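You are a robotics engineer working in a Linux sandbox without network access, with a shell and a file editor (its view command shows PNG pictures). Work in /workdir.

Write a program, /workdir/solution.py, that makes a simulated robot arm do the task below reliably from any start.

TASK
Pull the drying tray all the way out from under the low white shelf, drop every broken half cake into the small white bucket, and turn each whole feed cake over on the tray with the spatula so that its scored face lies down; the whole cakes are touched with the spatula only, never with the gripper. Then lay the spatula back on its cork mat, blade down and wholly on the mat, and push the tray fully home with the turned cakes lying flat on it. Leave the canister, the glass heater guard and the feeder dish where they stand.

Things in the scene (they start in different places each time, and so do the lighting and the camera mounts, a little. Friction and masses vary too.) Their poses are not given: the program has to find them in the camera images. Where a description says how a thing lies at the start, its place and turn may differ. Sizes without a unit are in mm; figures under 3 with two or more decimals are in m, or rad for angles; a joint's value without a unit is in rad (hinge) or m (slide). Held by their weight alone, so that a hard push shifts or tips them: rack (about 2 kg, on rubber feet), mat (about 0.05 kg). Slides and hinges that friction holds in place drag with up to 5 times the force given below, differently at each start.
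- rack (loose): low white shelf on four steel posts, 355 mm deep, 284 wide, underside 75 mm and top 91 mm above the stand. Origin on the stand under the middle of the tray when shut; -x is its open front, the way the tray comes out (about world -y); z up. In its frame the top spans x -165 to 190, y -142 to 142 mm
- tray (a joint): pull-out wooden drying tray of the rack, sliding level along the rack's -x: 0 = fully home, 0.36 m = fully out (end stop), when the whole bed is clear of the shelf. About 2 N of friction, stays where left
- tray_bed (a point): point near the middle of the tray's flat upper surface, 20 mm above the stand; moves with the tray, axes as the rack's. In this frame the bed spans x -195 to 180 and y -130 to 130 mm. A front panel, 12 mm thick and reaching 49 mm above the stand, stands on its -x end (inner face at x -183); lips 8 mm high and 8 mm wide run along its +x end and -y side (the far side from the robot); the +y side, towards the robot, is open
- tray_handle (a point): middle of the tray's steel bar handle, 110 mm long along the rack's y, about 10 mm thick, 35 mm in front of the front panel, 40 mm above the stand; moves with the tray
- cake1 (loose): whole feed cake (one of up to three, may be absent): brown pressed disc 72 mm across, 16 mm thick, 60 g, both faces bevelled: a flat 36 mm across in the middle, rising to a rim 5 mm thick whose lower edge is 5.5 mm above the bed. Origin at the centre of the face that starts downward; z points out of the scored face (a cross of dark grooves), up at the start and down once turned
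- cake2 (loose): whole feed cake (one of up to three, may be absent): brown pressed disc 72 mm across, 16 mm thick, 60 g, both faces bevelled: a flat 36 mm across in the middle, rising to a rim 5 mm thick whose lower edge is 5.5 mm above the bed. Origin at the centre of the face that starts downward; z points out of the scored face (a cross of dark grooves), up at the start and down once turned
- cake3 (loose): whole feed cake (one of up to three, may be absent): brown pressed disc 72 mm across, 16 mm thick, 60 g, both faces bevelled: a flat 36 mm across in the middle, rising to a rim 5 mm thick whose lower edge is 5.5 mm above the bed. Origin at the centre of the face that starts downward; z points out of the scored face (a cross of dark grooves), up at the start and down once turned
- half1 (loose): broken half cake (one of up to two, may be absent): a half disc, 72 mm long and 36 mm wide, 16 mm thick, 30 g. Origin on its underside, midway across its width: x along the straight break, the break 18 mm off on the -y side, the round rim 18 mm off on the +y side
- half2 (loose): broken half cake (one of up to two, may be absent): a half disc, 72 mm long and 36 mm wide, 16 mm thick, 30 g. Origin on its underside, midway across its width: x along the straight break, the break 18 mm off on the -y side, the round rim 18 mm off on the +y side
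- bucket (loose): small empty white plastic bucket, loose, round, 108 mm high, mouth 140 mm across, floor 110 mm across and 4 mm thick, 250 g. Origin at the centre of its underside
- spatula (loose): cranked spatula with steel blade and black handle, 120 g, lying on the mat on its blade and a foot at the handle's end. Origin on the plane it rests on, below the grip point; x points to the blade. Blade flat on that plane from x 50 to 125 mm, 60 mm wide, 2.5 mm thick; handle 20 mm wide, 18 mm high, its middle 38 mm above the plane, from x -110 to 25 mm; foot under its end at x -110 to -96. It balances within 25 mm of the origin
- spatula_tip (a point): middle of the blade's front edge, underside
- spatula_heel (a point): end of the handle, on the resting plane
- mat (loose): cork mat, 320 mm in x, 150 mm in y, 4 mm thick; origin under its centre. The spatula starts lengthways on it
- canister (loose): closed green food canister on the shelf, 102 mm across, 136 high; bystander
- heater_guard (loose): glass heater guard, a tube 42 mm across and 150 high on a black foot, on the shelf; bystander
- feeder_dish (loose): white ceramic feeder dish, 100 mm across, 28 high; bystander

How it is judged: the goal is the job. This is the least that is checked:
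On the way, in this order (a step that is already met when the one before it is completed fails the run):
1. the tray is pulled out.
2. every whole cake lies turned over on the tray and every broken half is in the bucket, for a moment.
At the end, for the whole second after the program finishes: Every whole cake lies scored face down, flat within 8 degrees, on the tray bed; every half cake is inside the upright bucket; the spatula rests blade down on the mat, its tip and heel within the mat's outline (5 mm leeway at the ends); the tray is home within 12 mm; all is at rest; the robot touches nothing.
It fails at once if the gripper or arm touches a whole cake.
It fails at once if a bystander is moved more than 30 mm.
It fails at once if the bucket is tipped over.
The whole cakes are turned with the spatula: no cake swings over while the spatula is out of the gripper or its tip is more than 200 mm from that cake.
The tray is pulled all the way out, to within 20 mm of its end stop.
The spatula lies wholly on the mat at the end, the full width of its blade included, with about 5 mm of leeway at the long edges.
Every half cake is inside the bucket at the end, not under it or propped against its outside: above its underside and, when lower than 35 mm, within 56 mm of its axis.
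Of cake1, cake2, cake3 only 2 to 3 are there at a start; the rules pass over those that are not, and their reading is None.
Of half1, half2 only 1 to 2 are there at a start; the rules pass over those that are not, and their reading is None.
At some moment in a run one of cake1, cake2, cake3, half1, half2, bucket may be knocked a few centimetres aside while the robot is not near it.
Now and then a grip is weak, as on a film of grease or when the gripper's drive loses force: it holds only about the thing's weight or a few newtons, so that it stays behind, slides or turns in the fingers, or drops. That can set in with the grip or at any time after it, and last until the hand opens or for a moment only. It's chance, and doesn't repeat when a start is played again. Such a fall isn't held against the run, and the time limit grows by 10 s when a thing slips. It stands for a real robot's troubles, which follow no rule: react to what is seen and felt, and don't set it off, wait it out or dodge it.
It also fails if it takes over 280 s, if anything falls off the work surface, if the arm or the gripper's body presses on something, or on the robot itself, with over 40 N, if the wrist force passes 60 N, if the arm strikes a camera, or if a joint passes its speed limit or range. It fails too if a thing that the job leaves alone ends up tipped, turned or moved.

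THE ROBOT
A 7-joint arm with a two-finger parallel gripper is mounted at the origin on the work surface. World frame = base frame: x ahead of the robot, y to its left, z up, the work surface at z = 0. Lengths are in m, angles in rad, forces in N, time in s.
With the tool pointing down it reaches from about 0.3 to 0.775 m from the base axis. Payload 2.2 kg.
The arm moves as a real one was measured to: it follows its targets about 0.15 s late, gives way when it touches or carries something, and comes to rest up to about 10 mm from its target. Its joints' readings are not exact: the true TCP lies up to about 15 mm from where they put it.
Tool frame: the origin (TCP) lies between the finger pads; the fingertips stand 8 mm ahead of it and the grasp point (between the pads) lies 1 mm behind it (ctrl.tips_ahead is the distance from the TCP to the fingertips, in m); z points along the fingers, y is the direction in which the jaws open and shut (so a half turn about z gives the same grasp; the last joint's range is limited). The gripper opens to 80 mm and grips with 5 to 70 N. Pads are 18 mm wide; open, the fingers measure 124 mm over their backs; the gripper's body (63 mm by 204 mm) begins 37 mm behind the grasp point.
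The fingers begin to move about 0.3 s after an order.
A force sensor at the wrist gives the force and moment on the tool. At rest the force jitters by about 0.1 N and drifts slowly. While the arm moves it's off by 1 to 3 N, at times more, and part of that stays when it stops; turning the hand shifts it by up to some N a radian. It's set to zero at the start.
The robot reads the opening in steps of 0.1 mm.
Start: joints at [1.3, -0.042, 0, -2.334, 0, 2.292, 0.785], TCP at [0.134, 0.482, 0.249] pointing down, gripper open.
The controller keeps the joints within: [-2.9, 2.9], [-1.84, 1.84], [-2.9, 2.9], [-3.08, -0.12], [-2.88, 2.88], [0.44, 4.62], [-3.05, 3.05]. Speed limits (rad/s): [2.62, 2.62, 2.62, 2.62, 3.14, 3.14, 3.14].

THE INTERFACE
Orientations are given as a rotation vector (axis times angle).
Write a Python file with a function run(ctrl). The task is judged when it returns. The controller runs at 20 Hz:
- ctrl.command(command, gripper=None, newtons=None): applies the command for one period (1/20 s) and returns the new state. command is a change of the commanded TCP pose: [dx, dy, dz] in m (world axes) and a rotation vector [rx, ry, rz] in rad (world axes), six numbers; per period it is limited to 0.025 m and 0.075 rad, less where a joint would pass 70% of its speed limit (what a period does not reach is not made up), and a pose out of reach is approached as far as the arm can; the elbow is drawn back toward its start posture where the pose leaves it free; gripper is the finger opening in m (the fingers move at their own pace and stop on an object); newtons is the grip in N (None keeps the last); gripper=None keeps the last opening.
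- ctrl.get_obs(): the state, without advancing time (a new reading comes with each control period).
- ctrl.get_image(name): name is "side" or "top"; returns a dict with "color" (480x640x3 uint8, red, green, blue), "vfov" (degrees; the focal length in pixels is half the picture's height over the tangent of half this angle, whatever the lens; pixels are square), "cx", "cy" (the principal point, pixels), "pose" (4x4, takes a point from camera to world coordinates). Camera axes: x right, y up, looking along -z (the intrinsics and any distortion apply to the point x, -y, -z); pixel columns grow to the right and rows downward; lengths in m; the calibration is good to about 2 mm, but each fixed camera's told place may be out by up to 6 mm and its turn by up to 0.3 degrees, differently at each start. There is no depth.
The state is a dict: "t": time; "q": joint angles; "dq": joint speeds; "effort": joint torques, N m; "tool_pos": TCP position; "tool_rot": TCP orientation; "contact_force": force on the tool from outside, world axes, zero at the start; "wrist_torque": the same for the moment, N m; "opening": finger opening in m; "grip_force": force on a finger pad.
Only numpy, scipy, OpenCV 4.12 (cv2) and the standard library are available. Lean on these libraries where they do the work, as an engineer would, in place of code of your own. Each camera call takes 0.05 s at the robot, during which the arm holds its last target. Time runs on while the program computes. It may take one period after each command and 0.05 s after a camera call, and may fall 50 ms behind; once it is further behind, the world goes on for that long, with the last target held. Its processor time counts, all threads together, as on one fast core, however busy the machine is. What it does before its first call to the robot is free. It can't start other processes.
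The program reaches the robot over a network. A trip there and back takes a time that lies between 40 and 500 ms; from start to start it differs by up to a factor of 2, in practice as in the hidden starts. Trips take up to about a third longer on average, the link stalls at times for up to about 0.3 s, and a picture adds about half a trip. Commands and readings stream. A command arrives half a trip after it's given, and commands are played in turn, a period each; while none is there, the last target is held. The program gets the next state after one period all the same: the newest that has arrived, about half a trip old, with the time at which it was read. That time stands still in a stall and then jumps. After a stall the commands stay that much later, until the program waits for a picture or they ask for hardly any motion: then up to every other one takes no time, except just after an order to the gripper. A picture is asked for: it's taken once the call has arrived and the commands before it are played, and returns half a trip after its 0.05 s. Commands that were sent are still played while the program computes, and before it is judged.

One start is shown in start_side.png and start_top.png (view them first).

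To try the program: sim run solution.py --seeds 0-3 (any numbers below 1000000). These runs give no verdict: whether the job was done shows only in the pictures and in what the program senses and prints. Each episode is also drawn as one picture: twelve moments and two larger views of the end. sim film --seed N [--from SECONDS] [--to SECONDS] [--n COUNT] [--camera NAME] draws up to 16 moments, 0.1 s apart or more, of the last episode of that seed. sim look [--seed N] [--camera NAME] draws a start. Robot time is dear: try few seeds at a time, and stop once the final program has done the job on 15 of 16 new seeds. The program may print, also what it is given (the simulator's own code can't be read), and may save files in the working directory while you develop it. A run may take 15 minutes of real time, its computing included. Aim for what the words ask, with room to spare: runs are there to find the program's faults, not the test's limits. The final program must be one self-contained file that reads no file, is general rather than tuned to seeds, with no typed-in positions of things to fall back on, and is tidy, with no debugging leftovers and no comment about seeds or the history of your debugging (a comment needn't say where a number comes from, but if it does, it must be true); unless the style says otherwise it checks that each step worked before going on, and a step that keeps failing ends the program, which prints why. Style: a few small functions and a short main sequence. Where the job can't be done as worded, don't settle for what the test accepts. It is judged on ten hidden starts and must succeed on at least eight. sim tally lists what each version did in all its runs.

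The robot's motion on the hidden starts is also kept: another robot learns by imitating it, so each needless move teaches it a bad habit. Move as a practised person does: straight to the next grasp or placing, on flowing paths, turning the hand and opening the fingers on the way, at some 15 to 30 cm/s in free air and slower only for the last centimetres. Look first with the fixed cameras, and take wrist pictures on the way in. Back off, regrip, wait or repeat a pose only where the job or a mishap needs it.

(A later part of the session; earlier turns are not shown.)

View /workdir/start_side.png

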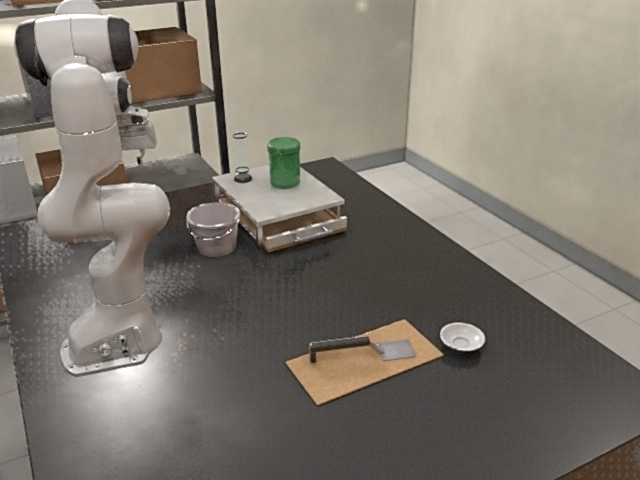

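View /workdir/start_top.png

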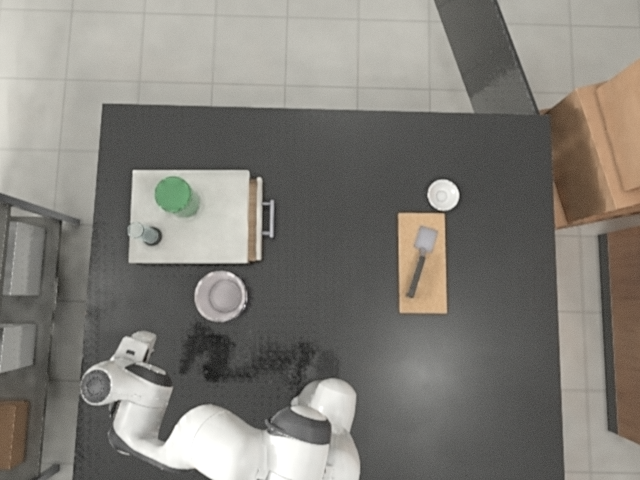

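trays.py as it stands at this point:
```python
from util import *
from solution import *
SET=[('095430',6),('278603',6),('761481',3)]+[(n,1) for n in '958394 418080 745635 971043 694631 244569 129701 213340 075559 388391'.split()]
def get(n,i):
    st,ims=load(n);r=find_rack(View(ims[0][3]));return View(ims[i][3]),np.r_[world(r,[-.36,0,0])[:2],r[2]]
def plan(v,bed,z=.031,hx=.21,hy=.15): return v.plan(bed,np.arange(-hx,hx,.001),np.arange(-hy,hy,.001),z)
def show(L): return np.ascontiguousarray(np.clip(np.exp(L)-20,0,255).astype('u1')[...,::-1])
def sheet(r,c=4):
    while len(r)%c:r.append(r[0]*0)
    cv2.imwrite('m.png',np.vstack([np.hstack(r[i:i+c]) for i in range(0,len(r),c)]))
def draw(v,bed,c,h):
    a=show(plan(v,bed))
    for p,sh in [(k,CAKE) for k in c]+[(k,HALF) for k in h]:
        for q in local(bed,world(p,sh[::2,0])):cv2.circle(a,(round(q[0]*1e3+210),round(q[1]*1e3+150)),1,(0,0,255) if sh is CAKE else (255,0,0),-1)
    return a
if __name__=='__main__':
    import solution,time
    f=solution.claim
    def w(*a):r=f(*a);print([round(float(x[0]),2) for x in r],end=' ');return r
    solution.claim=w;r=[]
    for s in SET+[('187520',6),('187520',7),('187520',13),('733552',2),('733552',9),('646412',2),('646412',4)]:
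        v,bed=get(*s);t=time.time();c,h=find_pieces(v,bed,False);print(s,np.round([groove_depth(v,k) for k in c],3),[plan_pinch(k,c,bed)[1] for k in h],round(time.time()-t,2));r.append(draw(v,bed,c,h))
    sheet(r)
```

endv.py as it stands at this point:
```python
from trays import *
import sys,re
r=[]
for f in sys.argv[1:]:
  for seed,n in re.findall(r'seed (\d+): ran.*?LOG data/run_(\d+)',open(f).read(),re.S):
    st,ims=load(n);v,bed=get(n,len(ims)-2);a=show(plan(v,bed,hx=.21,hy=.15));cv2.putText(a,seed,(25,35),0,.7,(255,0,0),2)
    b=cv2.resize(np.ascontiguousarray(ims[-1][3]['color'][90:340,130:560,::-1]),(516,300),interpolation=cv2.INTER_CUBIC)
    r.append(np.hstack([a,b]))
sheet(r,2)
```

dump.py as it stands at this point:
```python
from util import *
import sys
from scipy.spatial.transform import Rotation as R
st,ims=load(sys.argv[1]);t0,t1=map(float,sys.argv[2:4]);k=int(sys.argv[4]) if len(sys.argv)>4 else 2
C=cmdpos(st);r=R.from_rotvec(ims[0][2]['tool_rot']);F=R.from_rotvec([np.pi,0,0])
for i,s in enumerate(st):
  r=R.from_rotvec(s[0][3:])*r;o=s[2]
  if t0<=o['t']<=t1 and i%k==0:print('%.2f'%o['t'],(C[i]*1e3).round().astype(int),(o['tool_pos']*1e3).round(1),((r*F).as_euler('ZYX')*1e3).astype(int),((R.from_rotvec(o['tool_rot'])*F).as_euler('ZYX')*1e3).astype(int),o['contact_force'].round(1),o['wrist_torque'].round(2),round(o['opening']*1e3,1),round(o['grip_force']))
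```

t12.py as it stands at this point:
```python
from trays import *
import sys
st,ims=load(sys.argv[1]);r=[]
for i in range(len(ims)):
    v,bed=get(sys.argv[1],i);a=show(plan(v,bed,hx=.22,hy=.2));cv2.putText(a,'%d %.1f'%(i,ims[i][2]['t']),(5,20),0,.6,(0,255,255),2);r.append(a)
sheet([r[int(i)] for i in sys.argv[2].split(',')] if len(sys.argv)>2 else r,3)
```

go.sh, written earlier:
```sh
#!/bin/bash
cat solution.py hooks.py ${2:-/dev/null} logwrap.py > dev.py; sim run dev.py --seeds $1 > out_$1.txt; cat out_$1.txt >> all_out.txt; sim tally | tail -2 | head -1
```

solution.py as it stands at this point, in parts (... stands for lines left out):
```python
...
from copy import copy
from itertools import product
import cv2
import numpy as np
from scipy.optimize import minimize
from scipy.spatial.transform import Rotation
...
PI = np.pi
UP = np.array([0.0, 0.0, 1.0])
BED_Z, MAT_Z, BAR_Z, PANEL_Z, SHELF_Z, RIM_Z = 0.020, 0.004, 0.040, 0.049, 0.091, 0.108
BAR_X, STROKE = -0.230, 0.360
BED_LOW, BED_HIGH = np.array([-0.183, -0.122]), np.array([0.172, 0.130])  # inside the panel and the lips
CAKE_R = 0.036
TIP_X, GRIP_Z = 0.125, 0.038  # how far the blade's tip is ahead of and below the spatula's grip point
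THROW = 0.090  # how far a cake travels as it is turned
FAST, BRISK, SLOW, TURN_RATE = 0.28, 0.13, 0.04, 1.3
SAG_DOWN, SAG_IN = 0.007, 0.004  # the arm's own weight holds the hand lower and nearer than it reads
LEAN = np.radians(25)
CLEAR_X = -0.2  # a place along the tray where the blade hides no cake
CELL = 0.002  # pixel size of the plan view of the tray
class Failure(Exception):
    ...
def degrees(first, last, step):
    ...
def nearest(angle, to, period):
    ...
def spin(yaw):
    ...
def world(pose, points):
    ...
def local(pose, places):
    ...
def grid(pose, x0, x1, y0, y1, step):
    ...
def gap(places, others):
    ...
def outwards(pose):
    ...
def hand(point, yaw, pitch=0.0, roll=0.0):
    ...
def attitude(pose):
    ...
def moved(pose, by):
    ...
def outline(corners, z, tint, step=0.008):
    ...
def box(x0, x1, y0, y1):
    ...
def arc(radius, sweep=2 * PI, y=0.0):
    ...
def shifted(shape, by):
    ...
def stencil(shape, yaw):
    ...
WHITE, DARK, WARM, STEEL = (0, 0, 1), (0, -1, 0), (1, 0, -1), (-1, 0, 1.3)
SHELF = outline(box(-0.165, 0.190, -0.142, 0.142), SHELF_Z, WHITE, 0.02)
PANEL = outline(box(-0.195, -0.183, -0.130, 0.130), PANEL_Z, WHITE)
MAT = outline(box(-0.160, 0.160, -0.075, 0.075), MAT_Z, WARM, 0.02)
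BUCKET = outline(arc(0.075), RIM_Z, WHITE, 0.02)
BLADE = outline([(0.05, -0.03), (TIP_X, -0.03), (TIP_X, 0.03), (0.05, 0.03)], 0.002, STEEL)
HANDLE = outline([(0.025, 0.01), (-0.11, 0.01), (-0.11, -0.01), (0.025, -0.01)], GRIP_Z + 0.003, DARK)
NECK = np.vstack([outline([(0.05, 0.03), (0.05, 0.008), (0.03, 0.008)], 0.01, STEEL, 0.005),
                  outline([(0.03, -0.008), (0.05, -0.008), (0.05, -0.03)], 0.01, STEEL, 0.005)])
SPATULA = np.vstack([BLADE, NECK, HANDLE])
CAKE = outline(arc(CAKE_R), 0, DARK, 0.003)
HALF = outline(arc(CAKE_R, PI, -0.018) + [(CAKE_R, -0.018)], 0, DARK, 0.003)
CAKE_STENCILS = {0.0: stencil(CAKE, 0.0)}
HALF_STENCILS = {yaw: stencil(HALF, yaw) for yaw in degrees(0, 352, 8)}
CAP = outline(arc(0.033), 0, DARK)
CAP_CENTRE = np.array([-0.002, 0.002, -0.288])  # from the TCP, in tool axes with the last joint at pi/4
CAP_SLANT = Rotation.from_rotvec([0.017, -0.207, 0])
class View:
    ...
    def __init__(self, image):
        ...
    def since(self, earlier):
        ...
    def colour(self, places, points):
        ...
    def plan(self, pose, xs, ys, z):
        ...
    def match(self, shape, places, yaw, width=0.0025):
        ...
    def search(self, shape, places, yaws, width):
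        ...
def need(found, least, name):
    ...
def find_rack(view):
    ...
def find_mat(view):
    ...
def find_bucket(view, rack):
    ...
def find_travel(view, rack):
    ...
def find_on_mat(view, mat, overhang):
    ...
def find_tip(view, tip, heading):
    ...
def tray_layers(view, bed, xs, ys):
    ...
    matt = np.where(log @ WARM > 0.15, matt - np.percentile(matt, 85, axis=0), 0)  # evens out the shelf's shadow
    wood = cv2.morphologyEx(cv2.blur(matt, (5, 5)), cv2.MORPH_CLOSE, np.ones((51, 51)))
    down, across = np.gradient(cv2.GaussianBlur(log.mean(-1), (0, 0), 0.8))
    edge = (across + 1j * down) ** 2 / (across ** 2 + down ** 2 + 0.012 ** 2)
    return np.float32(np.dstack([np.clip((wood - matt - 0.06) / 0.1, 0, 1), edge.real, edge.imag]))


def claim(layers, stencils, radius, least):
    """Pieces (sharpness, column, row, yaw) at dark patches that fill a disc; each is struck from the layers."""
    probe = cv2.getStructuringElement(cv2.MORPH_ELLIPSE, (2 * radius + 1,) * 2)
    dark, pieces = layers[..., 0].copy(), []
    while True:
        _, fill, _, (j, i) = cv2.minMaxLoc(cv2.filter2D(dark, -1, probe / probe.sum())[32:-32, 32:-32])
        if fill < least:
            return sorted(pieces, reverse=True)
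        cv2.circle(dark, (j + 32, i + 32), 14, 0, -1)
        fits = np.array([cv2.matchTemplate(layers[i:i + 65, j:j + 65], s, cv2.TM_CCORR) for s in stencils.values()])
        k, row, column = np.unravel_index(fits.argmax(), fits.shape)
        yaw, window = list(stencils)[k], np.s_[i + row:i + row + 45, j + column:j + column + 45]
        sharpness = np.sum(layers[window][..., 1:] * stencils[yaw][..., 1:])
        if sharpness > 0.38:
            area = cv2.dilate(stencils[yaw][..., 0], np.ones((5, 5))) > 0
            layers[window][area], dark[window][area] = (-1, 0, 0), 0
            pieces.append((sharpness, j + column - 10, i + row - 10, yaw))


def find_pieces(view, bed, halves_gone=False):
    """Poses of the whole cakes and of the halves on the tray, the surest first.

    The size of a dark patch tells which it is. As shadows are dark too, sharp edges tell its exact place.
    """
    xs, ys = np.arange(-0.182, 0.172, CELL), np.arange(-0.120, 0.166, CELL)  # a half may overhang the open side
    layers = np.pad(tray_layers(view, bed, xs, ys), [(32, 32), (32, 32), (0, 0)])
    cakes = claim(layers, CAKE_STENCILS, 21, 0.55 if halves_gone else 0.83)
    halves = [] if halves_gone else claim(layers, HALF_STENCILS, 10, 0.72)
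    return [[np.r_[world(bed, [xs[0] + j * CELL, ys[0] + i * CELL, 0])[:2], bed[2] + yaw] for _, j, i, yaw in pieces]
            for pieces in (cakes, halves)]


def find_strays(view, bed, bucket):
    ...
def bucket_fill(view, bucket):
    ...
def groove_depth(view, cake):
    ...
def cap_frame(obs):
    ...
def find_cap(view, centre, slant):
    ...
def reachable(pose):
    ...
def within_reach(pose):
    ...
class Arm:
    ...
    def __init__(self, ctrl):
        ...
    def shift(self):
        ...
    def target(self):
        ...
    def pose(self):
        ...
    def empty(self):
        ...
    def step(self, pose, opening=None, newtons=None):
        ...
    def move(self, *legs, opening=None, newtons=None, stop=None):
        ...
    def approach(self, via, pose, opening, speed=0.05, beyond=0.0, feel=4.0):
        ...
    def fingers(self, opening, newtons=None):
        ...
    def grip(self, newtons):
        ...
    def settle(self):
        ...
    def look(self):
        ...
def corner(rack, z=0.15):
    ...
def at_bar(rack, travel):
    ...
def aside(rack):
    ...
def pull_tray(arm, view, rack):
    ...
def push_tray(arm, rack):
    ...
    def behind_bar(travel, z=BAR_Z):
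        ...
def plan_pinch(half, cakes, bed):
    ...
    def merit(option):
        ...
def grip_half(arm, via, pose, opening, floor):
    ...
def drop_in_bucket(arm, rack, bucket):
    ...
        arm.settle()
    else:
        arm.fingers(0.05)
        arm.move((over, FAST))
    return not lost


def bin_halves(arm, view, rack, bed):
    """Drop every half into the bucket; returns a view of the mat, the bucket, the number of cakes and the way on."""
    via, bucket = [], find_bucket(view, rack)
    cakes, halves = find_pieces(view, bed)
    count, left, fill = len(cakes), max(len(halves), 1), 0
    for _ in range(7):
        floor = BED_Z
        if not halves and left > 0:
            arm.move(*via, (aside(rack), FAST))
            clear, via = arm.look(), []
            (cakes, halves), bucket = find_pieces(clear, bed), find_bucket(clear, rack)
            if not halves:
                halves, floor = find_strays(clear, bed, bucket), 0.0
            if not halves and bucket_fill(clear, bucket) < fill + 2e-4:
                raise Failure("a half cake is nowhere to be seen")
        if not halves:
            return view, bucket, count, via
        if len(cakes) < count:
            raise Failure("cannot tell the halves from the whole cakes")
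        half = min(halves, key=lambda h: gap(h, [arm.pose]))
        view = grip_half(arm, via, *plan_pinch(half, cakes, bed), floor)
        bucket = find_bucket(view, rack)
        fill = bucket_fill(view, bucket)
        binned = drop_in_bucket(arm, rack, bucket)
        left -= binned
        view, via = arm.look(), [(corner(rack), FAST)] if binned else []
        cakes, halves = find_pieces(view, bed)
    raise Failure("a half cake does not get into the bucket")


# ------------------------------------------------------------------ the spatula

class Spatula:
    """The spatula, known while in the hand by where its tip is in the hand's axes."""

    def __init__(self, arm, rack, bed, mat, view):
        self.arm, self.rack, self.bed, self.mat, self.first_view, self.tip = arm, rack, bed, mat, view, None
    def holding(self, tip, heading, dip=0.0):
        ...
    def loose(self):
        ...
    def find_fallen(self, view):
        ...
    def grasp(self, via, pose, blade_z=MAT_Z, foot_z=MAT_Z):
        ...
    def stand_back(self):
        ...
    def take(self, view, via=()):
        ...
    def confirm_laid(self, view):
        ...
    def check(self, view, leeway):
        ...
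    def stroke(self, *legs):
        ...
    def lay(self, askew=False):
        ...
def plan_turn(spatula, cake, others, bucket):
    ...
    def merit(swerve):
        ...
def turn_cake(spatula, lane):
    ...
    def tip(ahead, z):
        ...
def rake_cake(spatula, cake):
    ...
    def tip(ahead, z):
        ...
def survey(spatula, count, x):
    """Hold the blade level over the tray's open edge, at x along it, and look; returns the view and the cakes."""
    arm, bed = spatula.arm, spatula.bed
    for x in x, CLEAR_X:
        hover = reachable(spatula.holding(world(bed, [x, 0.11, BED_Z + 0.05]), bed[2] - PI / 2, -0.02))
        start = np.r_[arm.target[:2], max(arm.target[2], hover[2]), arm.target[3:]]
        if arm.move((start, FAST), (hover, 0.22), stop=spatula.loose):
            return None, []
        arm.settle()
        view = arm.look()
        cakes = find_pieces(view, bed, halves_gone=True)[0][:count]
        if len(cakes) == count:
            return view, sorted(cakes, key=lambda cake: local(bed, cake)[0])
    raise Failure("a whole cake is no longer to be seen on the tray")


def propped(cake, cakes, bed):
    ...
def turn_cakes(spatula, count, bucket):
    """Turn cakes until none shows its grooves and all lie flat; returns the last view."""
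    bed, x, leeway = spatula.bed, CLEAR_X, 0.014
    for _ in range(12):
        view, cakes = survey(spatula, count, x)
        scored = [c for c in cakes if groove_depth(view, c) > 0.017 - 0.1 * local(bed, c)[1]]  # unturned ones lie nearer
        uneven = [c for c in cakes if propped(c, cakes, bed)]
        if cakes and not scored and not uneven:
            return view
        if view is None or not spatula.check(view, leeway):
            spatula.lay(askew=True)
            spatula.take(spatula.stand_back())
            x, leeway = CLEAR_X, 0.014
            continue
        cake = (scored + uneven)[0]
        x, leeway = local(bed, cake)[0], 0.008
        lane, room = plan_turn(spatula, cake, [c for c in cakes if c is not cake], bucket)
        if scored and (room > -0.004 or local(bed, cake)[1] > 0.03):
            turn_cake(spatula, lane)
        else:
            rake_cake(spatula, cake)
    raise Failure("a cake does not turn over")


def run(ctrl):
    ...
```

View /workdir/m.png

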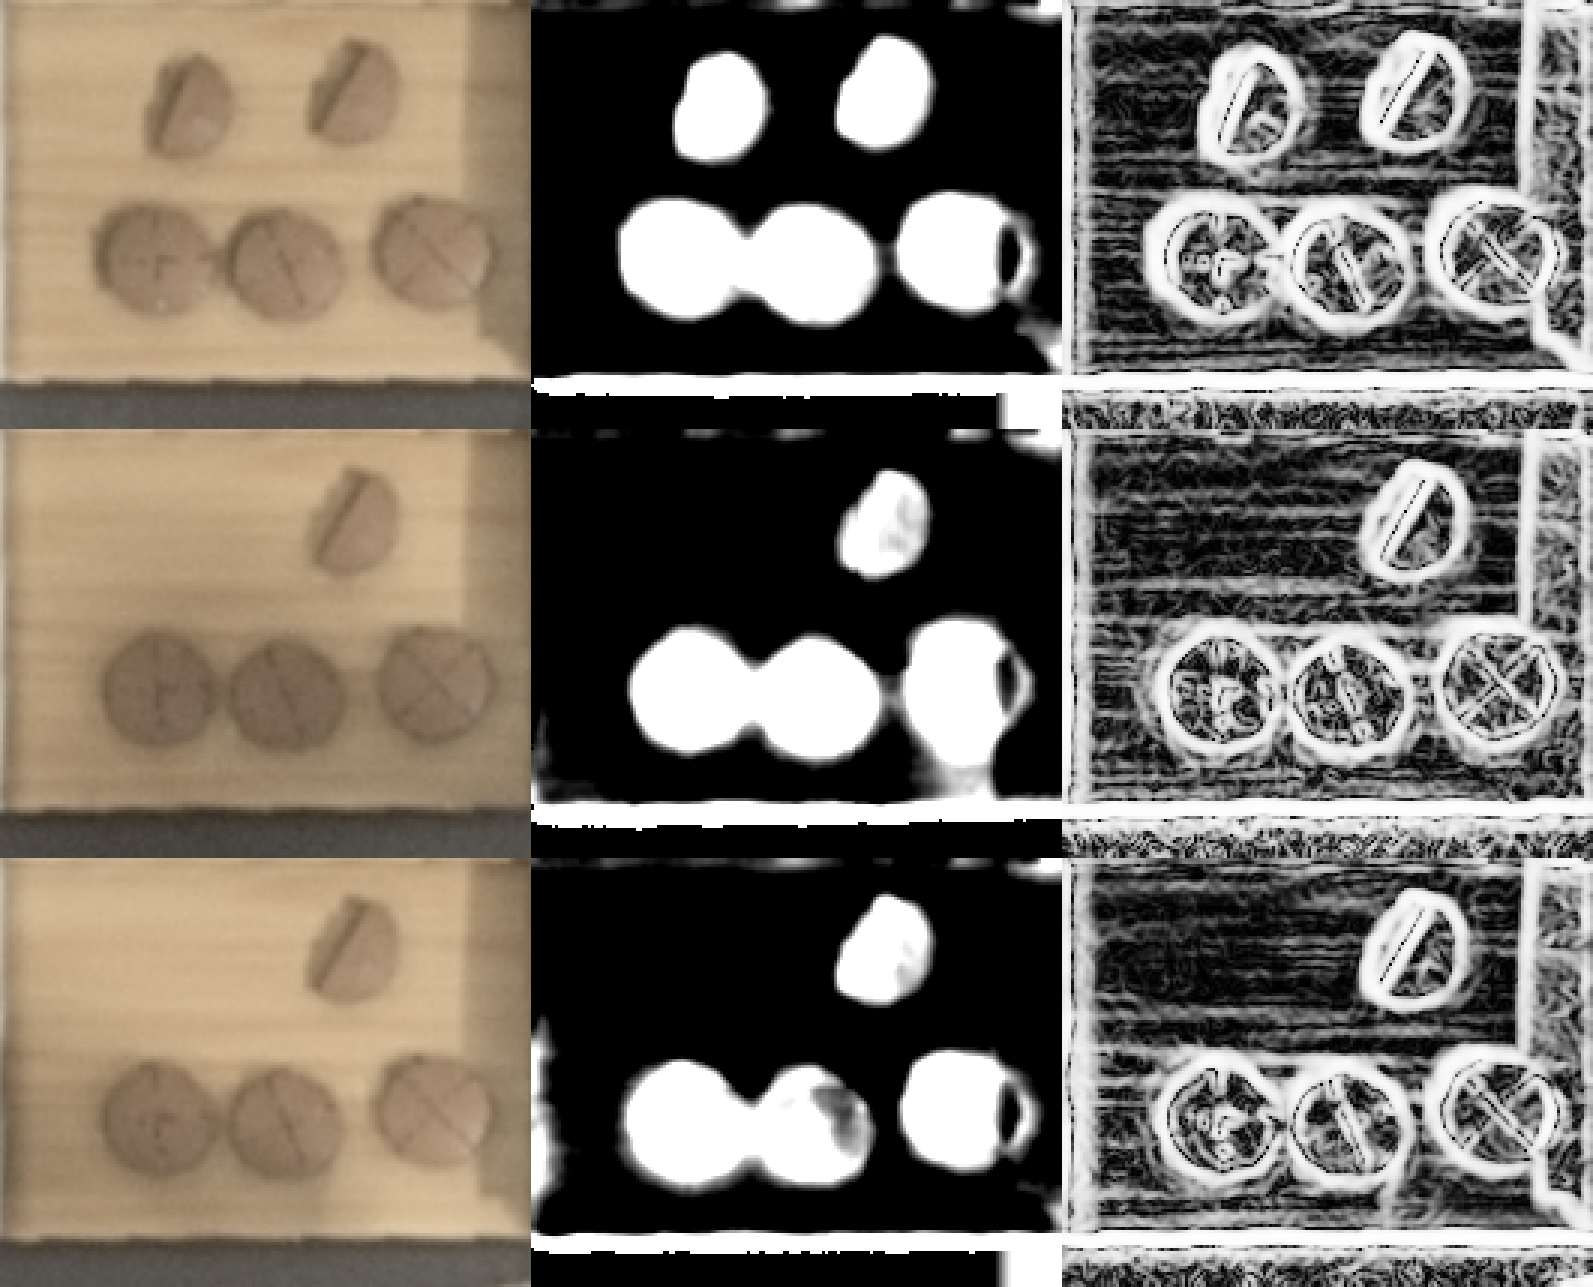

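```bash
cd /workdir && cat > t16.py <<'E'
from trays import *
import os
out=[]
for f in sorted(glob.glob('data/run_*.pkl'),key=os.path.getmtime):
  st,ims=pickle.load(open(f,'rb'));ims=[m for m in ims if m[0]=='top']
  try: rack=find_rack(View(ims[0][3]))
  except Exception: continue
  bed=np.r_[world(rack,[-.36,0,0])[:2],rack[2]];first=True
  for i,m in enumerate(ims):
    o=m[2]
    if 0.015<o['opening']<0.025 and o['grip_force']>20: break
    if o['opening']<0.03 or o['tool_pos'][2]<0.11: continue
    v=View(m[3])
    try:
      if find_travel(v,rack)<.345: continue
    except Failure: continue
    out.append((f[-10:-4],i,first,m[3],bed));first=False
pickle.dump(out,open('views.pkl','wb'));print(len(out))
E
python t16.py; cat > t17.py <<'E'
from trays import *
V=pickle.load(open('views.pkl','rb'));rows=[]
xs, ys = np.arange(-0.182, 0.172, CELL), np.arange(-0.120, 0.128, CELL)
probe = cv2.getStructuringElement(cv2.MORPH_ELLIPSE, (43,43));probe=probe/probe.sum()
for n,i,first,im,bed in V:
    v=View(im);L=np.pad(tray_layers(v,bed,xs,ys),[(32,32),(32,32),(0,0)])
    F=cv2.filter2D(L[...,0],-1,probe);W=L.copy()
    cs=claim(W,CAKE_STENCILS,21,.83);hs=claim(W,HALF_STENCILS,10,.72)
    for kind,ps in ((1,cs),(0,hs)):
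      for s,j,k,y in ps:
        win=L[k:k+65,j:j+65];fill=F[k+24:k+41,j+24:j+41].max()
        cf=cv2.matchTemplate(win,CAKE_STENCILS[0.],cv2.TM_CCORR).max();hf=max(cv2.matchTemplate(win,t,cv2.TM_CCORR).max() for t in HALF_STENCILS.values())
        rows.append((kind,first,fill,cf,hf,s,j*2-182,k*2-120,int(n),i))
R=np.array(rows,float);np.save('rows',R)
for kind in (1,0):
  for first in (1,0):
    a=R[(R[:,0]==kind)&(R[:,1]==first)];print(kind,first,len(a))
    for nm,x in (('fill',a[:,2]),('cf-hf',a[:,3]-a[:,4]),('sharp',a[:,5])):print('  ',nm,np.percentile(x,[0,2,10,50,90,98,100]))
print(R[(R[:,0]==0)&((R[:,2]>.76)|(R[:,3]>R[:,4]-.05))]);print(R[(R[:,0]==1)&((R[:,2]<.88)|(R[:,3]<R[:,4]+.02))])
E
python t17.py
```

```text
80
1 1 102
   fill [0.86  0.912 0.938 0.964 0.988 0.999 1.   ]
   cf-hf [-0.122 -0.063  0.02   0.107  0.218  0.263  0.296]
   sharp [0.496 0.552 0.623 0.734 0.85  0.909 0.928]
1 0 113
   fill [0.865 0.913 0.933 0.95  0.978 0.999 1.   ]
   cf-hf [-0.027 -0.018  0.043  0.138  0.236  0.274  0.294]
   sharp [0.57  0.591 0.639 0.747 0.883 0.916 0.925]
0 1 50
   fill [0.529 0.537 0.564 0.61  0.705 0.745 0.75 ]
   cf-hf [-0.597 -0.587 -0.522 -0.363 -0.191 -0.094 -0.084]
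   sharp [0.533 0.617 0.626 0.713 0.78  0.788 0.81 ]
0 0 16
   fill [0.54  0.54  0.541 0.607 0.64  0.767 0.82 ]
   cf-hf [-0.692 -0.692 -0.684 -0.462 -0.358 -0.145 -0.058]
   sharp [0.531 0.554 0.614 0.682 0.786 0.802 0.808]
[[     0.         0.         0.82       1.347      1.405      0.609     -4.        64.    401997.         6.   ]]
[[     1.         1.         0.988      1.421      1.402      0.621    108.        44.     95430.         3.   ]
 [     1.         1.         0.952      1.446      1.437      0.669     96.        56.    418080.         1.   ]
 [     1.         1.         0.927      1.404      1.388      0.637    110.        50.    745635.         1.   ]
 [     1.         1.         0.967      1.329      1.451      0.559     96.        44.     75559.         1.   ]
 [     1.         1.         0.95       1.295      1.332      0.503      8.        40.     75559.         1.   ]
 [     1.         1.         0.992      1.462      1.468      0.662    100.        42.    891159.         1.   ]
 [     1.         1.         0.958      1.289      1.326      0.496      2.        38.    646412.         2.   ]
 [     1.         0.         0.933      1.356      1.378      0.607     90.        42.    646412.         4.   ]
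 [     1.         0.         0.95       1.347      1.353      0.595     90.        42.    646412.         6.   ]
 [     1.         1.         0.985      1.418      1.402      0.618    -88.        34.    590614.         2.   ]
 [     1.         1.         0.988      1.395      1.458      0.595     86.        46.    590614.         2.   ]
 [     1.         1.         0.99       1.383      1.471      0.583     86.        46.    594602.         2.   ]
 [     1.         0.         0.986      1.37       1.397      0.57      88.        46.    594602.         4.   ]
 [     1.         0.         0.955      1.397      1.394      0.607    -76.        52.    660230.         4.   ]
 [     1.         1.         0.86       1.357      1.38       0.629    104.        48.    401997.         2.   ]
 [     1.         0.         0.951      1.451      1.45       0.652    -78.        54.    401997.         4.   ]
 [     1.         0.         0.893      1.327      1.349      0.59     104.        46.    401997.         4.   ]
 [     1.         0.         0.865      1.361      1.338      0.622    104.        48.    401997.         6.   ]]
```

```bash
cd /workdir && cp solution.py sol_v14.py && python - <<'E'
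s=open('solution.py').read()
def rep(a,b):
    global s
    assert s.count(a)==1,a
    s=s.replace(a,b)
rep('''def claim(layers, stencils, radius, least):
    """Pieces (sharpness, column, row, yaw) at dark patches that fill a disc; each is struck from the layers."""''',
'''def claim(layers, stencils, radius, least, most):
    """Pieces (sharpness, column, row, yaw) at the dark patches that best fill a disc; each is struck from the layers."""''')
rep('if fill < least:','if fill < least or len(pieces) == most:')
rep('sharpness > 0.38','sharpness > 0.43')
rep('''def find_pieces(view, bed, halves_gone=False):
    """Poses of the whole cakes and of the halves on the tray, the surest first.
''','''def find_pieces(view, bed, count=None, overhang=0.0):
    """Poses of the whole cakes, whose count may be known, and of the halves on the tray, the surest first.
''')
rep('np.arange(-0.120, 0.166, CELL)  # a half may overhang the open side','np.arange(-0.120, 0.128 + overhang, CELL)')
rep('''    cakes = claim(layers, CAKE_STENCILS, 21, 0.55 if halves_gone else 0.83)
    halves = [] if halves_gone else claim(layers, HALF_STENCILS, 10, 0.72)
''','''    cakes = claim(layers, CAKE_STENCILS, 21, 0.55 if count else 0.8, count or 3)
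    halves = claim(layers, HALF_STENCILS, 10, 0.72, 2)
''')
a=s.index('def bin_halves'); b=s.index('# ------------------------------------------------------------------ the spatula')
s=s[:a]+'''def find_lost(view, bed, bucket, count):
    """The whole cakes, the halves on the tray or else beside it or over its edge, and the height these lie at."""
    cakes, halves = find_pieces(view, bed, count)
    strays = find_strays(view, bed, bucket)
    if strays and not halves:
        return cakes, strays, 0.0
    return cakes, halves or find_pieces(view, bed, count, overhang=0.038)[1][:1], BED_Z


def bin_halves(arm, view, rack, bed):
    """Drop every half into the bucket; returns a view of the mat, the bucket, the number of cakes and the way on."""
    via, bucket = [], find_bucket(view, rack)
    cakes, halves = find_pieces(view, bed)
    count, left, fill = len(cakes), max(len(halves), 1), 0
    for _ in range(7):
        floor = BED_Z
        if not halves and left > 0:
            arm.move(*via, (aside(rack), FAST))
            clear, via = arm.look(), []
            bucket = find_bucket(clear, rack)
            cakes, halves, floor = find_lost(clear, bed, bucket, count)
            if not halves and bucket_fill(clear, bucket) < fill + 2e-4:
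                raise Failure("a half cake is nowhere to be seen")
        if not halves:
            return view, bucket, count, via
        if len(cakes) < max(count, 2):
            raise Failure("cannot tell the halves from the whole cakes")
        half = min(halves, key=lambda h: gap(h, [arm.pose]))
        view = grip_half(arm, via, *plan_pinch(half, cakes, bed), floor)
        bucket = find_bucket(view, rack)
        fill = bucket_fill(view, bucket)
        binned = drop_in_bucket(arm, rack, bucket)
        left -= binned
        view, via = arm.look(), [(corner(rack), FAST)] if binned else []
        cakes, halves = find_pieces(view, bed, count)
    raise Failure("a half cake does not get into the bucket")


'''+s[b:]
rep('find_pieces(view, bed, halves_gone=True)[0][:count]','find_pieces(view, bed, count)[0]')
rep('local(bed, cake)[0], 0.008','local(bed, cake)[0], 0.009')
open('solution.py','w').write(s)
E
cat > t18.py <<'E'
from trays import *
import sol_v14 as old, os
n=bad=0
for f in sorted(glob.glob('data/run_*.pkl'),key=os.path.getmtime)[-32:]:
  st,ims=pickle.load(open(f,'rb'));ims=[m for m in ims if m[0]=='top']
  try: rack=find_rack(View(ims[0][3]))
  except Exception: continue
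  bed=np.r_[world(rack,[-.36,0,0])[:2],rack[2]];count=None;line=[]
  for i,m in enumerate(ims):
    o=m[2];v=View(m[3])
    try:
      if find_travel(v,rack)<.345: continue
    except Failure: continue
    if o['opening']>0.03 and o['tool_pos'][2]>0.11:
        c,h=find_pieces(v,bed,count);count=count or len(c);line.append('%d/%d'%(len(c),len(h)))
    elif 0.015<o['opening']<0.025 and o['tool_pos'][2]>0.085 and count:
        c=find_pieces(v,bed,count)[0];c0=old.find_pieces(v,bed,True)[0][:count];n+=1
        d=max([gap(k,c0) for k in c]+[gap(k,c) for k in c0]);line.append('.' if d<.003 else 'X%d:%d,%d'%(i,len(c),len(c0)))
  print(f[-10:-4],*line)
v,bed=get('187520',7);print(find_lost(v,bed,np.array([.3,.4,0]),3))
E
python t18.py
```

```text
694631 2/2
129701 2/2
244569 3/2
213340 3/2
075559 3/2
388391 3/1
891159 3/1
741108
289538 2/1 2/0 . . .
624033 3/1 3/0 . . . .
733552 3/2 3/1 3/0 3/0
646412 3/2 3/1 3/0 . . . .
711235 3/1 3/0 . . . .
689421 3/1 3/0 . . . 3/0 . .
388534
445720 3/1 . 3/0 . 3/0 .
590614 3/1 3/0 . . . 3/0
306400 2/2 2/1 2/1 2/0 . . 2/0 . .
293705 3/1 3/0 . . . .
594602 3/1 3/0 . . . .
000784 3/1 3/0 . . .
727551 3/1 3/0 . 3/0 . 3/0 .
660230 3/2 3/1 3/0
841671 2/2 2/1 2/0 . . . .
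205412 3/2 3/1 3/0 . .
050980 3/1 3/0 3/0 3/0 3/0 . . .
187520 3/1 3/0 3/0 3/0 3/0 3/0 . . . . . . . .
595069 3/1 3/0 3/0 3/0 . 3/0 3/0 . . .
401997 3/2 3/1 3/1
975256 2/1 2/0 . .
588128 2/1 2/0 . . .
782602 2/2 2/1 2/0 . . .
([array([ 0.511, -0.111,  1.583]), array([ 0.508, -0.197,  1.583]), array([ 0.505, -0.009,  1.583])], [array([0.429, 0.012, 6.749])], 0.02)
```

```bash
cd /workdir && cp solution.py sol_v15.py; ./go.sh 200-203; grep -v "groove\|approach\|find_cap\|drawn\|turn_cake\|plan_pinch\|grip_half\|find_tip" out_200-203.txt | cut -c1-130; python endv.py out_200-203.txt
```

View /workdir/m.png

```text
version 15, dev.py: 4 runs, on seeds 200-203; peak wrist force 14 N, highest fall 62 mm, largest shift of a thing to be left alone 1 mm
seed 200: ran (66.79 s, 0.38 s of it while the program computed)
  peaks (forces smoothed over 0.04 s; joint_speed as a share of its limit): {'wrist_N': 11.92, 'joint_speed': 0.42}
  printed:
    0.0 find_travel 0.011
    5.1 grip 14.989
    10.0 find_travel 0.359
    10.0 claim [(0.7, 104, 46), (0.68, -84, 44), (0.67, 4, 40)]
    10.0 claim [(0.78, -58, -52), (0.7, 36, -42)]
    14.1 grip 16.055
    18.6 drop_in_bucket True
    19.0 claim [(0.74, 102, 46), (0.62, 0, 44), (0.6, -84, 44)]
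    19.0 claim [(0.7, 40, -44)]
    24.4 grip 16.025
    28.7 drop_in_bucket True
    29.1 claim [(0.73, 102, 48), (0.65, 6, 40), (0.63, -84, 44)]
    29.1 claim []
    29.1 find_on_mat [397, -334, -233]
    34.3 grip 69.725
    34.3 grasp (True [122, 0, -38]) at [400, -334, 43, -236, 11, 11] err [-3, 5, 1, -3, 11, 11] F [-2.9  2.7  6.5] op 19.6
    36.1 claim [(0.7, 104, 44), (0.7, -84, 44), (0.68, 6, 40)]
    36.1 claim []
    36.1 check (True [125, 0, -38])
    36.1 plan_turn ([550, -132, -52] 0.008)
    42.2 claim [(0.7, 4, 42), (0.69, -90, -42), (0.69, 102, 48)]
    42.2 claim []
    42.2 check (True [123, 0, -38])
    42.2 plan_turn ([556, -44, -52] 0.008)
    48.3 claim [(0.84, -92, -42), (0.76, -12, -48), (0.7, 104, 44)]
    48.3 claim []
    48.3 check (True [124, 0, -38])
    48.3 plan_turn ([560, 56, -52] 0.008)
    54.4 claim [(0.84, -92, -42), (0.76, -12, -48), (0.74, 110, -42)]
    54.4 claim []
    58.6 lay True
    65.3 find_travel -0.000
    65.3 find_on_mat [385, -344, -207]
    LOG data/run_22825651453.pkl
seed 201: ran (70.95 s, 0.57 s of it while the program computed)
  peaks (forces smoothed over 0.04 s; joint_speed as a share of its limit): {'wrist_N': 12.69, 'joint_speed': 0.42}
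  printed:
    0.0 find_travel 0.014
    4.9 grip 14.951
    9.9 find_travel 0.359
    9.9 claim [(0.83, 12, 44), (0.79, -86, 38), (0.78, 92, 52)]
    9.9 claim [(0.76, -60, -58), (0.75, 10, -72)]
    13.1 grip 1.178
    15.2 drop_in_bucket False
    15.4 claim [(0.83, 12, 44), (0.76, -88, 36), (0.76, 92, 52)]
    15.4 claim [(0.78, 6, -76), (0.6, -52, -62)]
    19.5 grip 14.813
    23.7 drop_in_bucket True
    24.0 claim [(0.85, 12, 46), (0.78, -88, 36), (0.76, 92, 52)]
    24.0 claim [(0.75, -50, -60)]
    29.2 grip 15.945
    33.1 drop_in_bucket True
    33.4 claim [(0.83, 12, 46), (0.77, 92, 52), (0.77, -88, 36)]
    33.4 claim []
    33.4 find_on_mat [498, -283, 18]
    38.0 grip 69.769
    38.0 grasp (True [123, 0, -38]) at [501, -280, 44, 13, 10, 11] err [-4, 4, 2, -4, 10, 11] F [-3.5  2.3  7. ] op 19.6
    40.0 claim [(0.85, 12, 46), (0.76, -88, 36), (0.74, 92, 52)]
    40.0 claim []
    40.0 check (True [124, 0, -38])
    40.0 plan_turn ([544, -81, 11] 0.008)
    46.3 claim [(0.87, -92, -50), (0.85, 12, 46), (0.77, 92, 52)]
    46.3 claim []
    46.3 check (True [121, 0, -38])
    46.3 plan_turn ([533, 19, 11] 0.008)
    52.5 claim [(0.85, -92, -50), (0.73, 16, -44), (0.73, 94, 52)]
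    52.5 claim []
    52.5 check (True [121, 0, -38])
    52.5 plan_turn ([526, 101, 151] 0.008)
    58.6 claim [(0.86, -92, -50), (0.84, 14, -44), (0.77, 98, -38)]
    58.6 claim [(0.44, 54, 114)]
    62.8 lay True
    69.4 find_travel 0.001
    69.4 find_on_mat [519, -287, 11]
    LOG data/run_22858304415.pkl
seed 202: ran (56.53 s, 0.33 s of it while the program computed)
  peaks (forces smoothed over 0.04 s; joint_speed as a share of its limit): {'wrist_N': 11.06, 'joint_speed': 0.5}
  printed:
    0.0 find_travel 0.007
    4.8 grip 14.964
    9.7 find_travel 0.360
    9.7 claim [(0.67, 4, 42), (0.67, 86, 48), (0.56, -98, 48)]
    9.7 claim [(0.72, -64, -44)]
    14.0 grip 15.000
    17.9 drop_in_bucket True
    18.1 claim [(0.83, -94, 48), (0.73, 6, 42), (0.69, 88, 48)]
    18.1 claim []
    18.1 find_on_mat [448, -384, -89]
    23.0 grip 69.839
    23.0 grasp (True [123, 0, -38]) at [451, -383, 43, -86, 9, 11] err [-3, 5, 1, 3, 9, 11] F [-3.1  2.6  6.4] op 19.6
    25.6 claim [(0.81, -94, 48), (0.71, 6, 42), (0.69, 88, 48)]
    25.6 claim []
    25.6 check (True [123, 0, -38])
    25.6 plan_turn ([529, -37, 31] 0.008)
    31.6 claim [(0.86, -94, -42), (0.81, 128, 54), (0.71, 6, 42)]
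    31.6 claim []
    31.6 check (True [118, 0, -38])
    31.6 plan_turn ([532, 64, 31] 0.008)
    37.7 claim [(0.85, -94, -42), (0.84, 2, -52), (0.78, 128, 54)]
    37.7 claim []
    37.7 check (True [120, 0, -38])
    37.7 plan_turn ([517, 185, 31] 0.008)
    43.8 claim [(0.86, -94, -42), (0.83, 4, -50), (0.79, 124, -36)]
    43.8 claim []
    48.5 lay True
    55.0 find_travel 0.001
    55.0 find_on_mat [463, -373, -19]
    LOG data/run_22818884432.pkl
seed 203: ran (59.35 s, 0.3 s of it while the program computed)
  peaks (forces smoothed over 0.04 s; joint_speed as a share of its limit): {'wrist_N': 14.53, 'joint_speed': 0.46}
  printed:
    0.0 find_travel 0.008
    5.5 grip 14.994
    10.4 find_travel 0.359
    10.4 claim [(0.71, 98, 34), (0.62, 4, 38), (0.61, -90, 48)]
    10.4 claim [(0.68, -72, -44)]
    14.6 grip 15.414
    19.0 drop_in_bucket True
    19.4 claim [(0.71, 96, 40), (0.64, -90, 48), (0.63, 0, 36)]
    19.4 claim []
    19.4 find_on_mat [467, -378, 2675]
    24.4 grip 69.948
    24.4 grasp (True [-126, 0, -41]) at [469, -377, 43, -461, 14, 6] err [-4, 5, 1, 6, 14, 6] F [-3.8  3.4  6.4] op 19.5
    28.4 claim [(0.75, 96, 40), (0.68, 6, 38), (0.64, -92, 48)]
    28.4 claim []
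    28.4 check (True [-122, 0, -41])
    28.4 plan_turn ([575, -148, -41] 0.008)
    34.7 claim [(0.75, 96, 40), (0.7, 6, 38), (0.69, -88, -38)]
    34.7 claim []
    34.7 check (True [-117, 0, -41])
    34.7 plan_turn ([589, -50, -41] 0.008)
    40.8 claim [(0.81, 96, 40), (0.74, 10, -54), (0.67, -90, -38)]
    40.8 claim []
    40.8 check (True [-117, 0, -41])
    40.8 plan_turn ([591, 40, -41] 0.008)
    47.1 claim [(0.83, 102, -52), (0.72, 8, -54), (0.66, -90, -38)]
    47.1 claim []
    51.4 lay True
    57.9 find_travel 0.002
    57.9 find_on_mat [450, -370, -210]
    LOG data/run_22814770482.pkl
4 run
```

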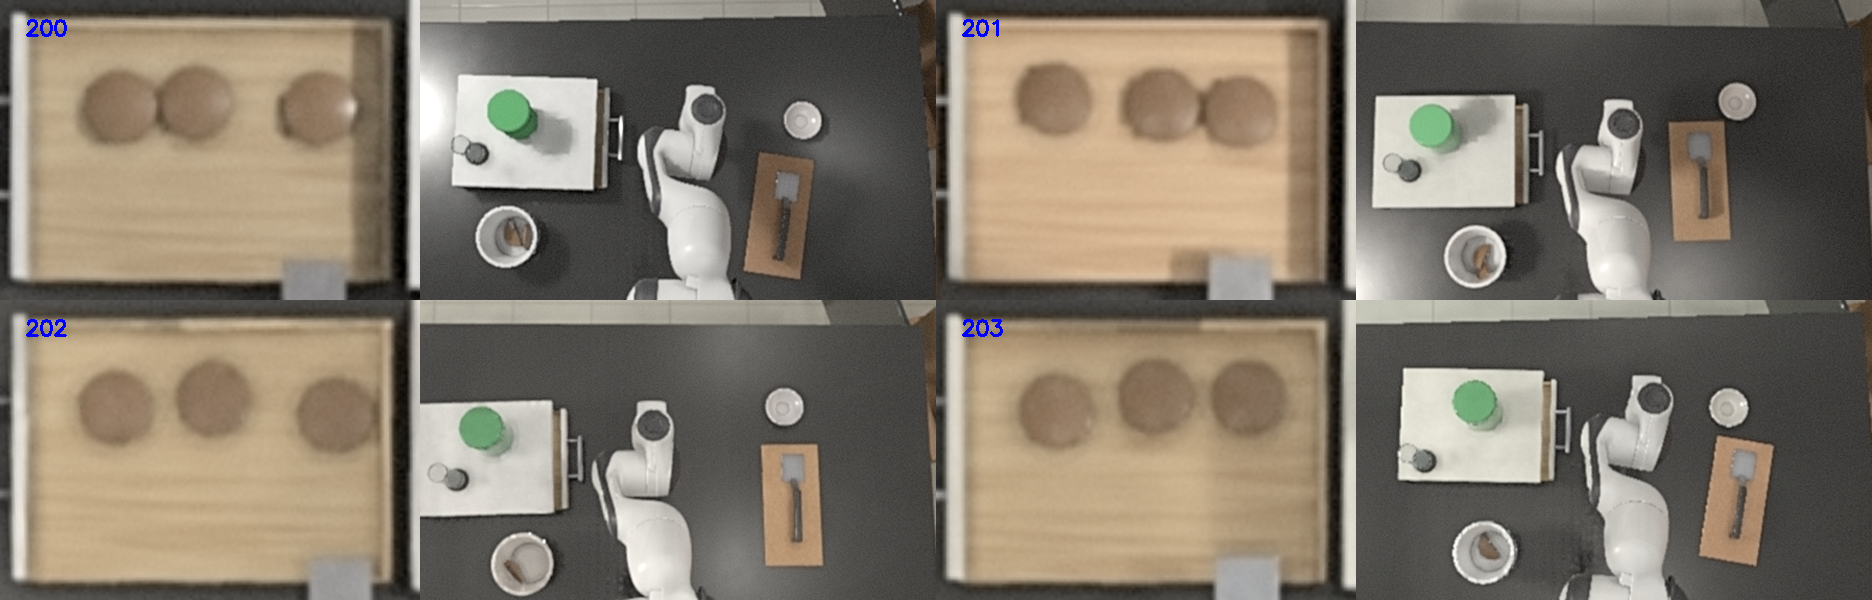

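```bash
cd /workdir && sed -n '/seed 201: ran/,/33.1/p' out_200-203.txt | cut -c1-190; python dump.py 304415 11.3 13.2 2 | cut -c1-200; python t12.py 304415 2,3,4
```

View /workdir/m.png

```text
seed 201: ran (70.95 s, 0.57 s of it while the program computed)
  peaks (forces smoothed over 0.04 s; joint_speed as a share of its limit): {'wrist_N': 12.69, 'joint_speed': 0.42}
  printed:
    0.0 find_cap ([1, 5] 0.723)
    0.0 find_travel 0.014
    3.8 approach False at [575, 123, 46, 9, 22, 424] err [-7, -2, 6, -2, 22, -12] F [ 0.3 -0.2  0.1] op 32.0
    4.9 find_cap ([-1, 7] 0.775)
    4.9 grip 14.951
    9.9 find_travel 0.359
    9.9 claim [(0.83, 12, 44), (0.79, -86, 38), (0.78, 92, 52)]
    9.9 claim [(0.76, -60, -58), (0.75, 10, -72)]
    9.9 plan_pinch ([638, -52, -93] 0.064)
    11.8 approach True at [635, -50, 43, -90, 19, 15] err [-8, 2, 7, 4, 19, 15] F [-2.8 -1.4  8.5] op 64.0
    13.1 find_cap ([0, 6] 0.778)
    13.1 grip 1.178
    13.1 grip_half shift [-4, 6, -7] at [636, -52, 33, -88, 16, 12] err [-3, 1, 3, 5, 16, 12] F [-2.7 -0.1  3. ] op 0.5
    15.2 drop_in_bucket False
    15.4 find_cap ([2, 5] 0.808)
    15.4 claim [(0.83, 12, 44), (0.76, -88, 36), (0.76, 92, 52)]
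    15.4 claim [(0.78, 6, -76), (0.6, -52, -62)]
    15.4 plan_pinch ([655, 14, 46] 0.064)
    18.0 approach True at [653, 14, 40, 34, 17, -9] err [-7, 0, 11, -13, 17, -9] F [0.5 0.1 0.7] op 64.0
    19.5 find_cap ([-1, 5] 0.785)
    19.5 grip 14.813
    19.5 grip_half shift [-5, 5, -7] at [648, 15, 31, 35, 20, -8] err [-4, 1, 1, -12, 20, -8] F [-0.6  0.4  1.1] op 31.4
    23.7 drop_in_bucket True
    24.0 claim [(0.85, 12, 46), (0.78, -88, 36), (0.76, 92, 52)]
    24.0 claim [(0.75, -50, -60)]
    24.0 plan_pinch ([640, -42, -233] 0.064)
    27.5 approach True at [637, -41, 29, -237, 17, -6] err [-8, 2, 10, -4, 17, -6] F [ 0.1 -0.1  0.8] op 64.0
    29.2 find_cap ([-1, 5] 0.777)
    29.2 grip 15.945
    29.2 grip_half shift [-5, 5, -8] at [641, -41, 27, -226, 10, -1] err [1, 1, -3, 7, 10, -1] F [0.4 0.  1.8] op 35.4
    33.1 drop_in_bucket True
11.32 [648 -60  66] [643.6 -48.9  99.9] [-93   0   0] [-70  19  44] [-0.3  1.8  1.2] [ 0.15 -0.06 -0.01] 64.0 0
11.42 [648 -60  56] [642.9 -48.4  91. ] [-93   0   0] [-77  20  27] [-0.6  1.8  1.8] [ 0.06 -0.04  0.  ] 64.0 0
11.51 [648 -60  50] [641.5 -53.7  78.8] [-93   0   0] [-84  21  20] [ 0.2 -0.6  1.7] [-0.09 -0.03 -0.  ] 64.0 0
11.62 [648 -60  47] [639.7 -57.7  62.9] [-93   0   0] [-89  21  16] [ 0.4 -0.7 -0.5] [-0.1  -0.02 -0.01] 64.0 0
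11.71 [648 -60  44] [639.2 -57.8  54.3] [-93   0   0] [-89  20  15] [-0.   0.4 -0.7] [-0.03 -0.02 -0.  ] 64.0 0
11.82 [648 -60  43] [639.9 -57.9  49.2] [-93   0   0] [-89  19  15] [-0.1 -0.   0.7] [-0.04 -0.02 -0.02] 64.0 0
11.93 [647 -60  42] [640.8 -57.9  48.3] [-93   0   0] [-89  17  15] [-1.6 -0.7  3.2] [0.02 0.41 0.11] 64.0 2
12.01 [646 -60  41] [640.8 -57.9  48.2] [-93   0   0] [-89  17  15] [-0.5 -0.4  2.1] [-0.01  0.13  0.05] 64.0 1
12.12 [644 -60  38] [640.8 -57.9  47.9] [-93   0   0] [-89  17  15] [-0.1 -0.3  2. ] [-0.1   0.08  0.03] 64.0 1
12.22 [643 -60  37] [640.8 -57.9  47.2] [-93   0   0] [-89  16  15] [0.8 0.4 2.3] [ 0.11 -0.06 -0.03] 62.8 1
12.32 [643 -60  37] [640.8 -57.9  45.7] [-93   0   0] [-89  15  14] [1.  0.3 2.4] [ 0.07 -0.14 -0.03] 55.5 1
12.42 [643 -60  37] [640.4 -57.9  43.2] [-93   0   0] [-89  15  14] [ 1.4 -0.6  1.7] [-0.21 -0.13 -0.01] 45.8 1
12.52 [643 -60  37] [639.7 -57.8  40.6] [-93   0   0] [-88  17  14] [-0.  -0.8 -0.5] [-0.12 -0.02 -0.01] 35.8 0
12.62 [643 -60  37] [639.7 -58.9  40.1] [-93   0   0] [-88  17  12] [-0.4 -1.7  1.9] [-0.42  0.08 -0.  ] 25.9 2
12.72 [643 -60  37] [639.8 -59.   40.1] [-93   0   0] [-88  16  12] [-0.6 -2.5  3.5] [-0.5   0.15  0.01] 16.0 7
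12.82 [643 -60  37] [640.1 -59.   40.2] [-93   0   0] [-88  15  11] [ 0.1 -0.6  0.8] [-0.14 -0.04 -0.  ] 5.2 3
13.14 [643 -60  37] [640.4 -58.6  40.4] [-93   0   0] [-87  14  12] [-0.6  0.1  6.6] [0.1  0.21 0.  ] 0.5 4
```

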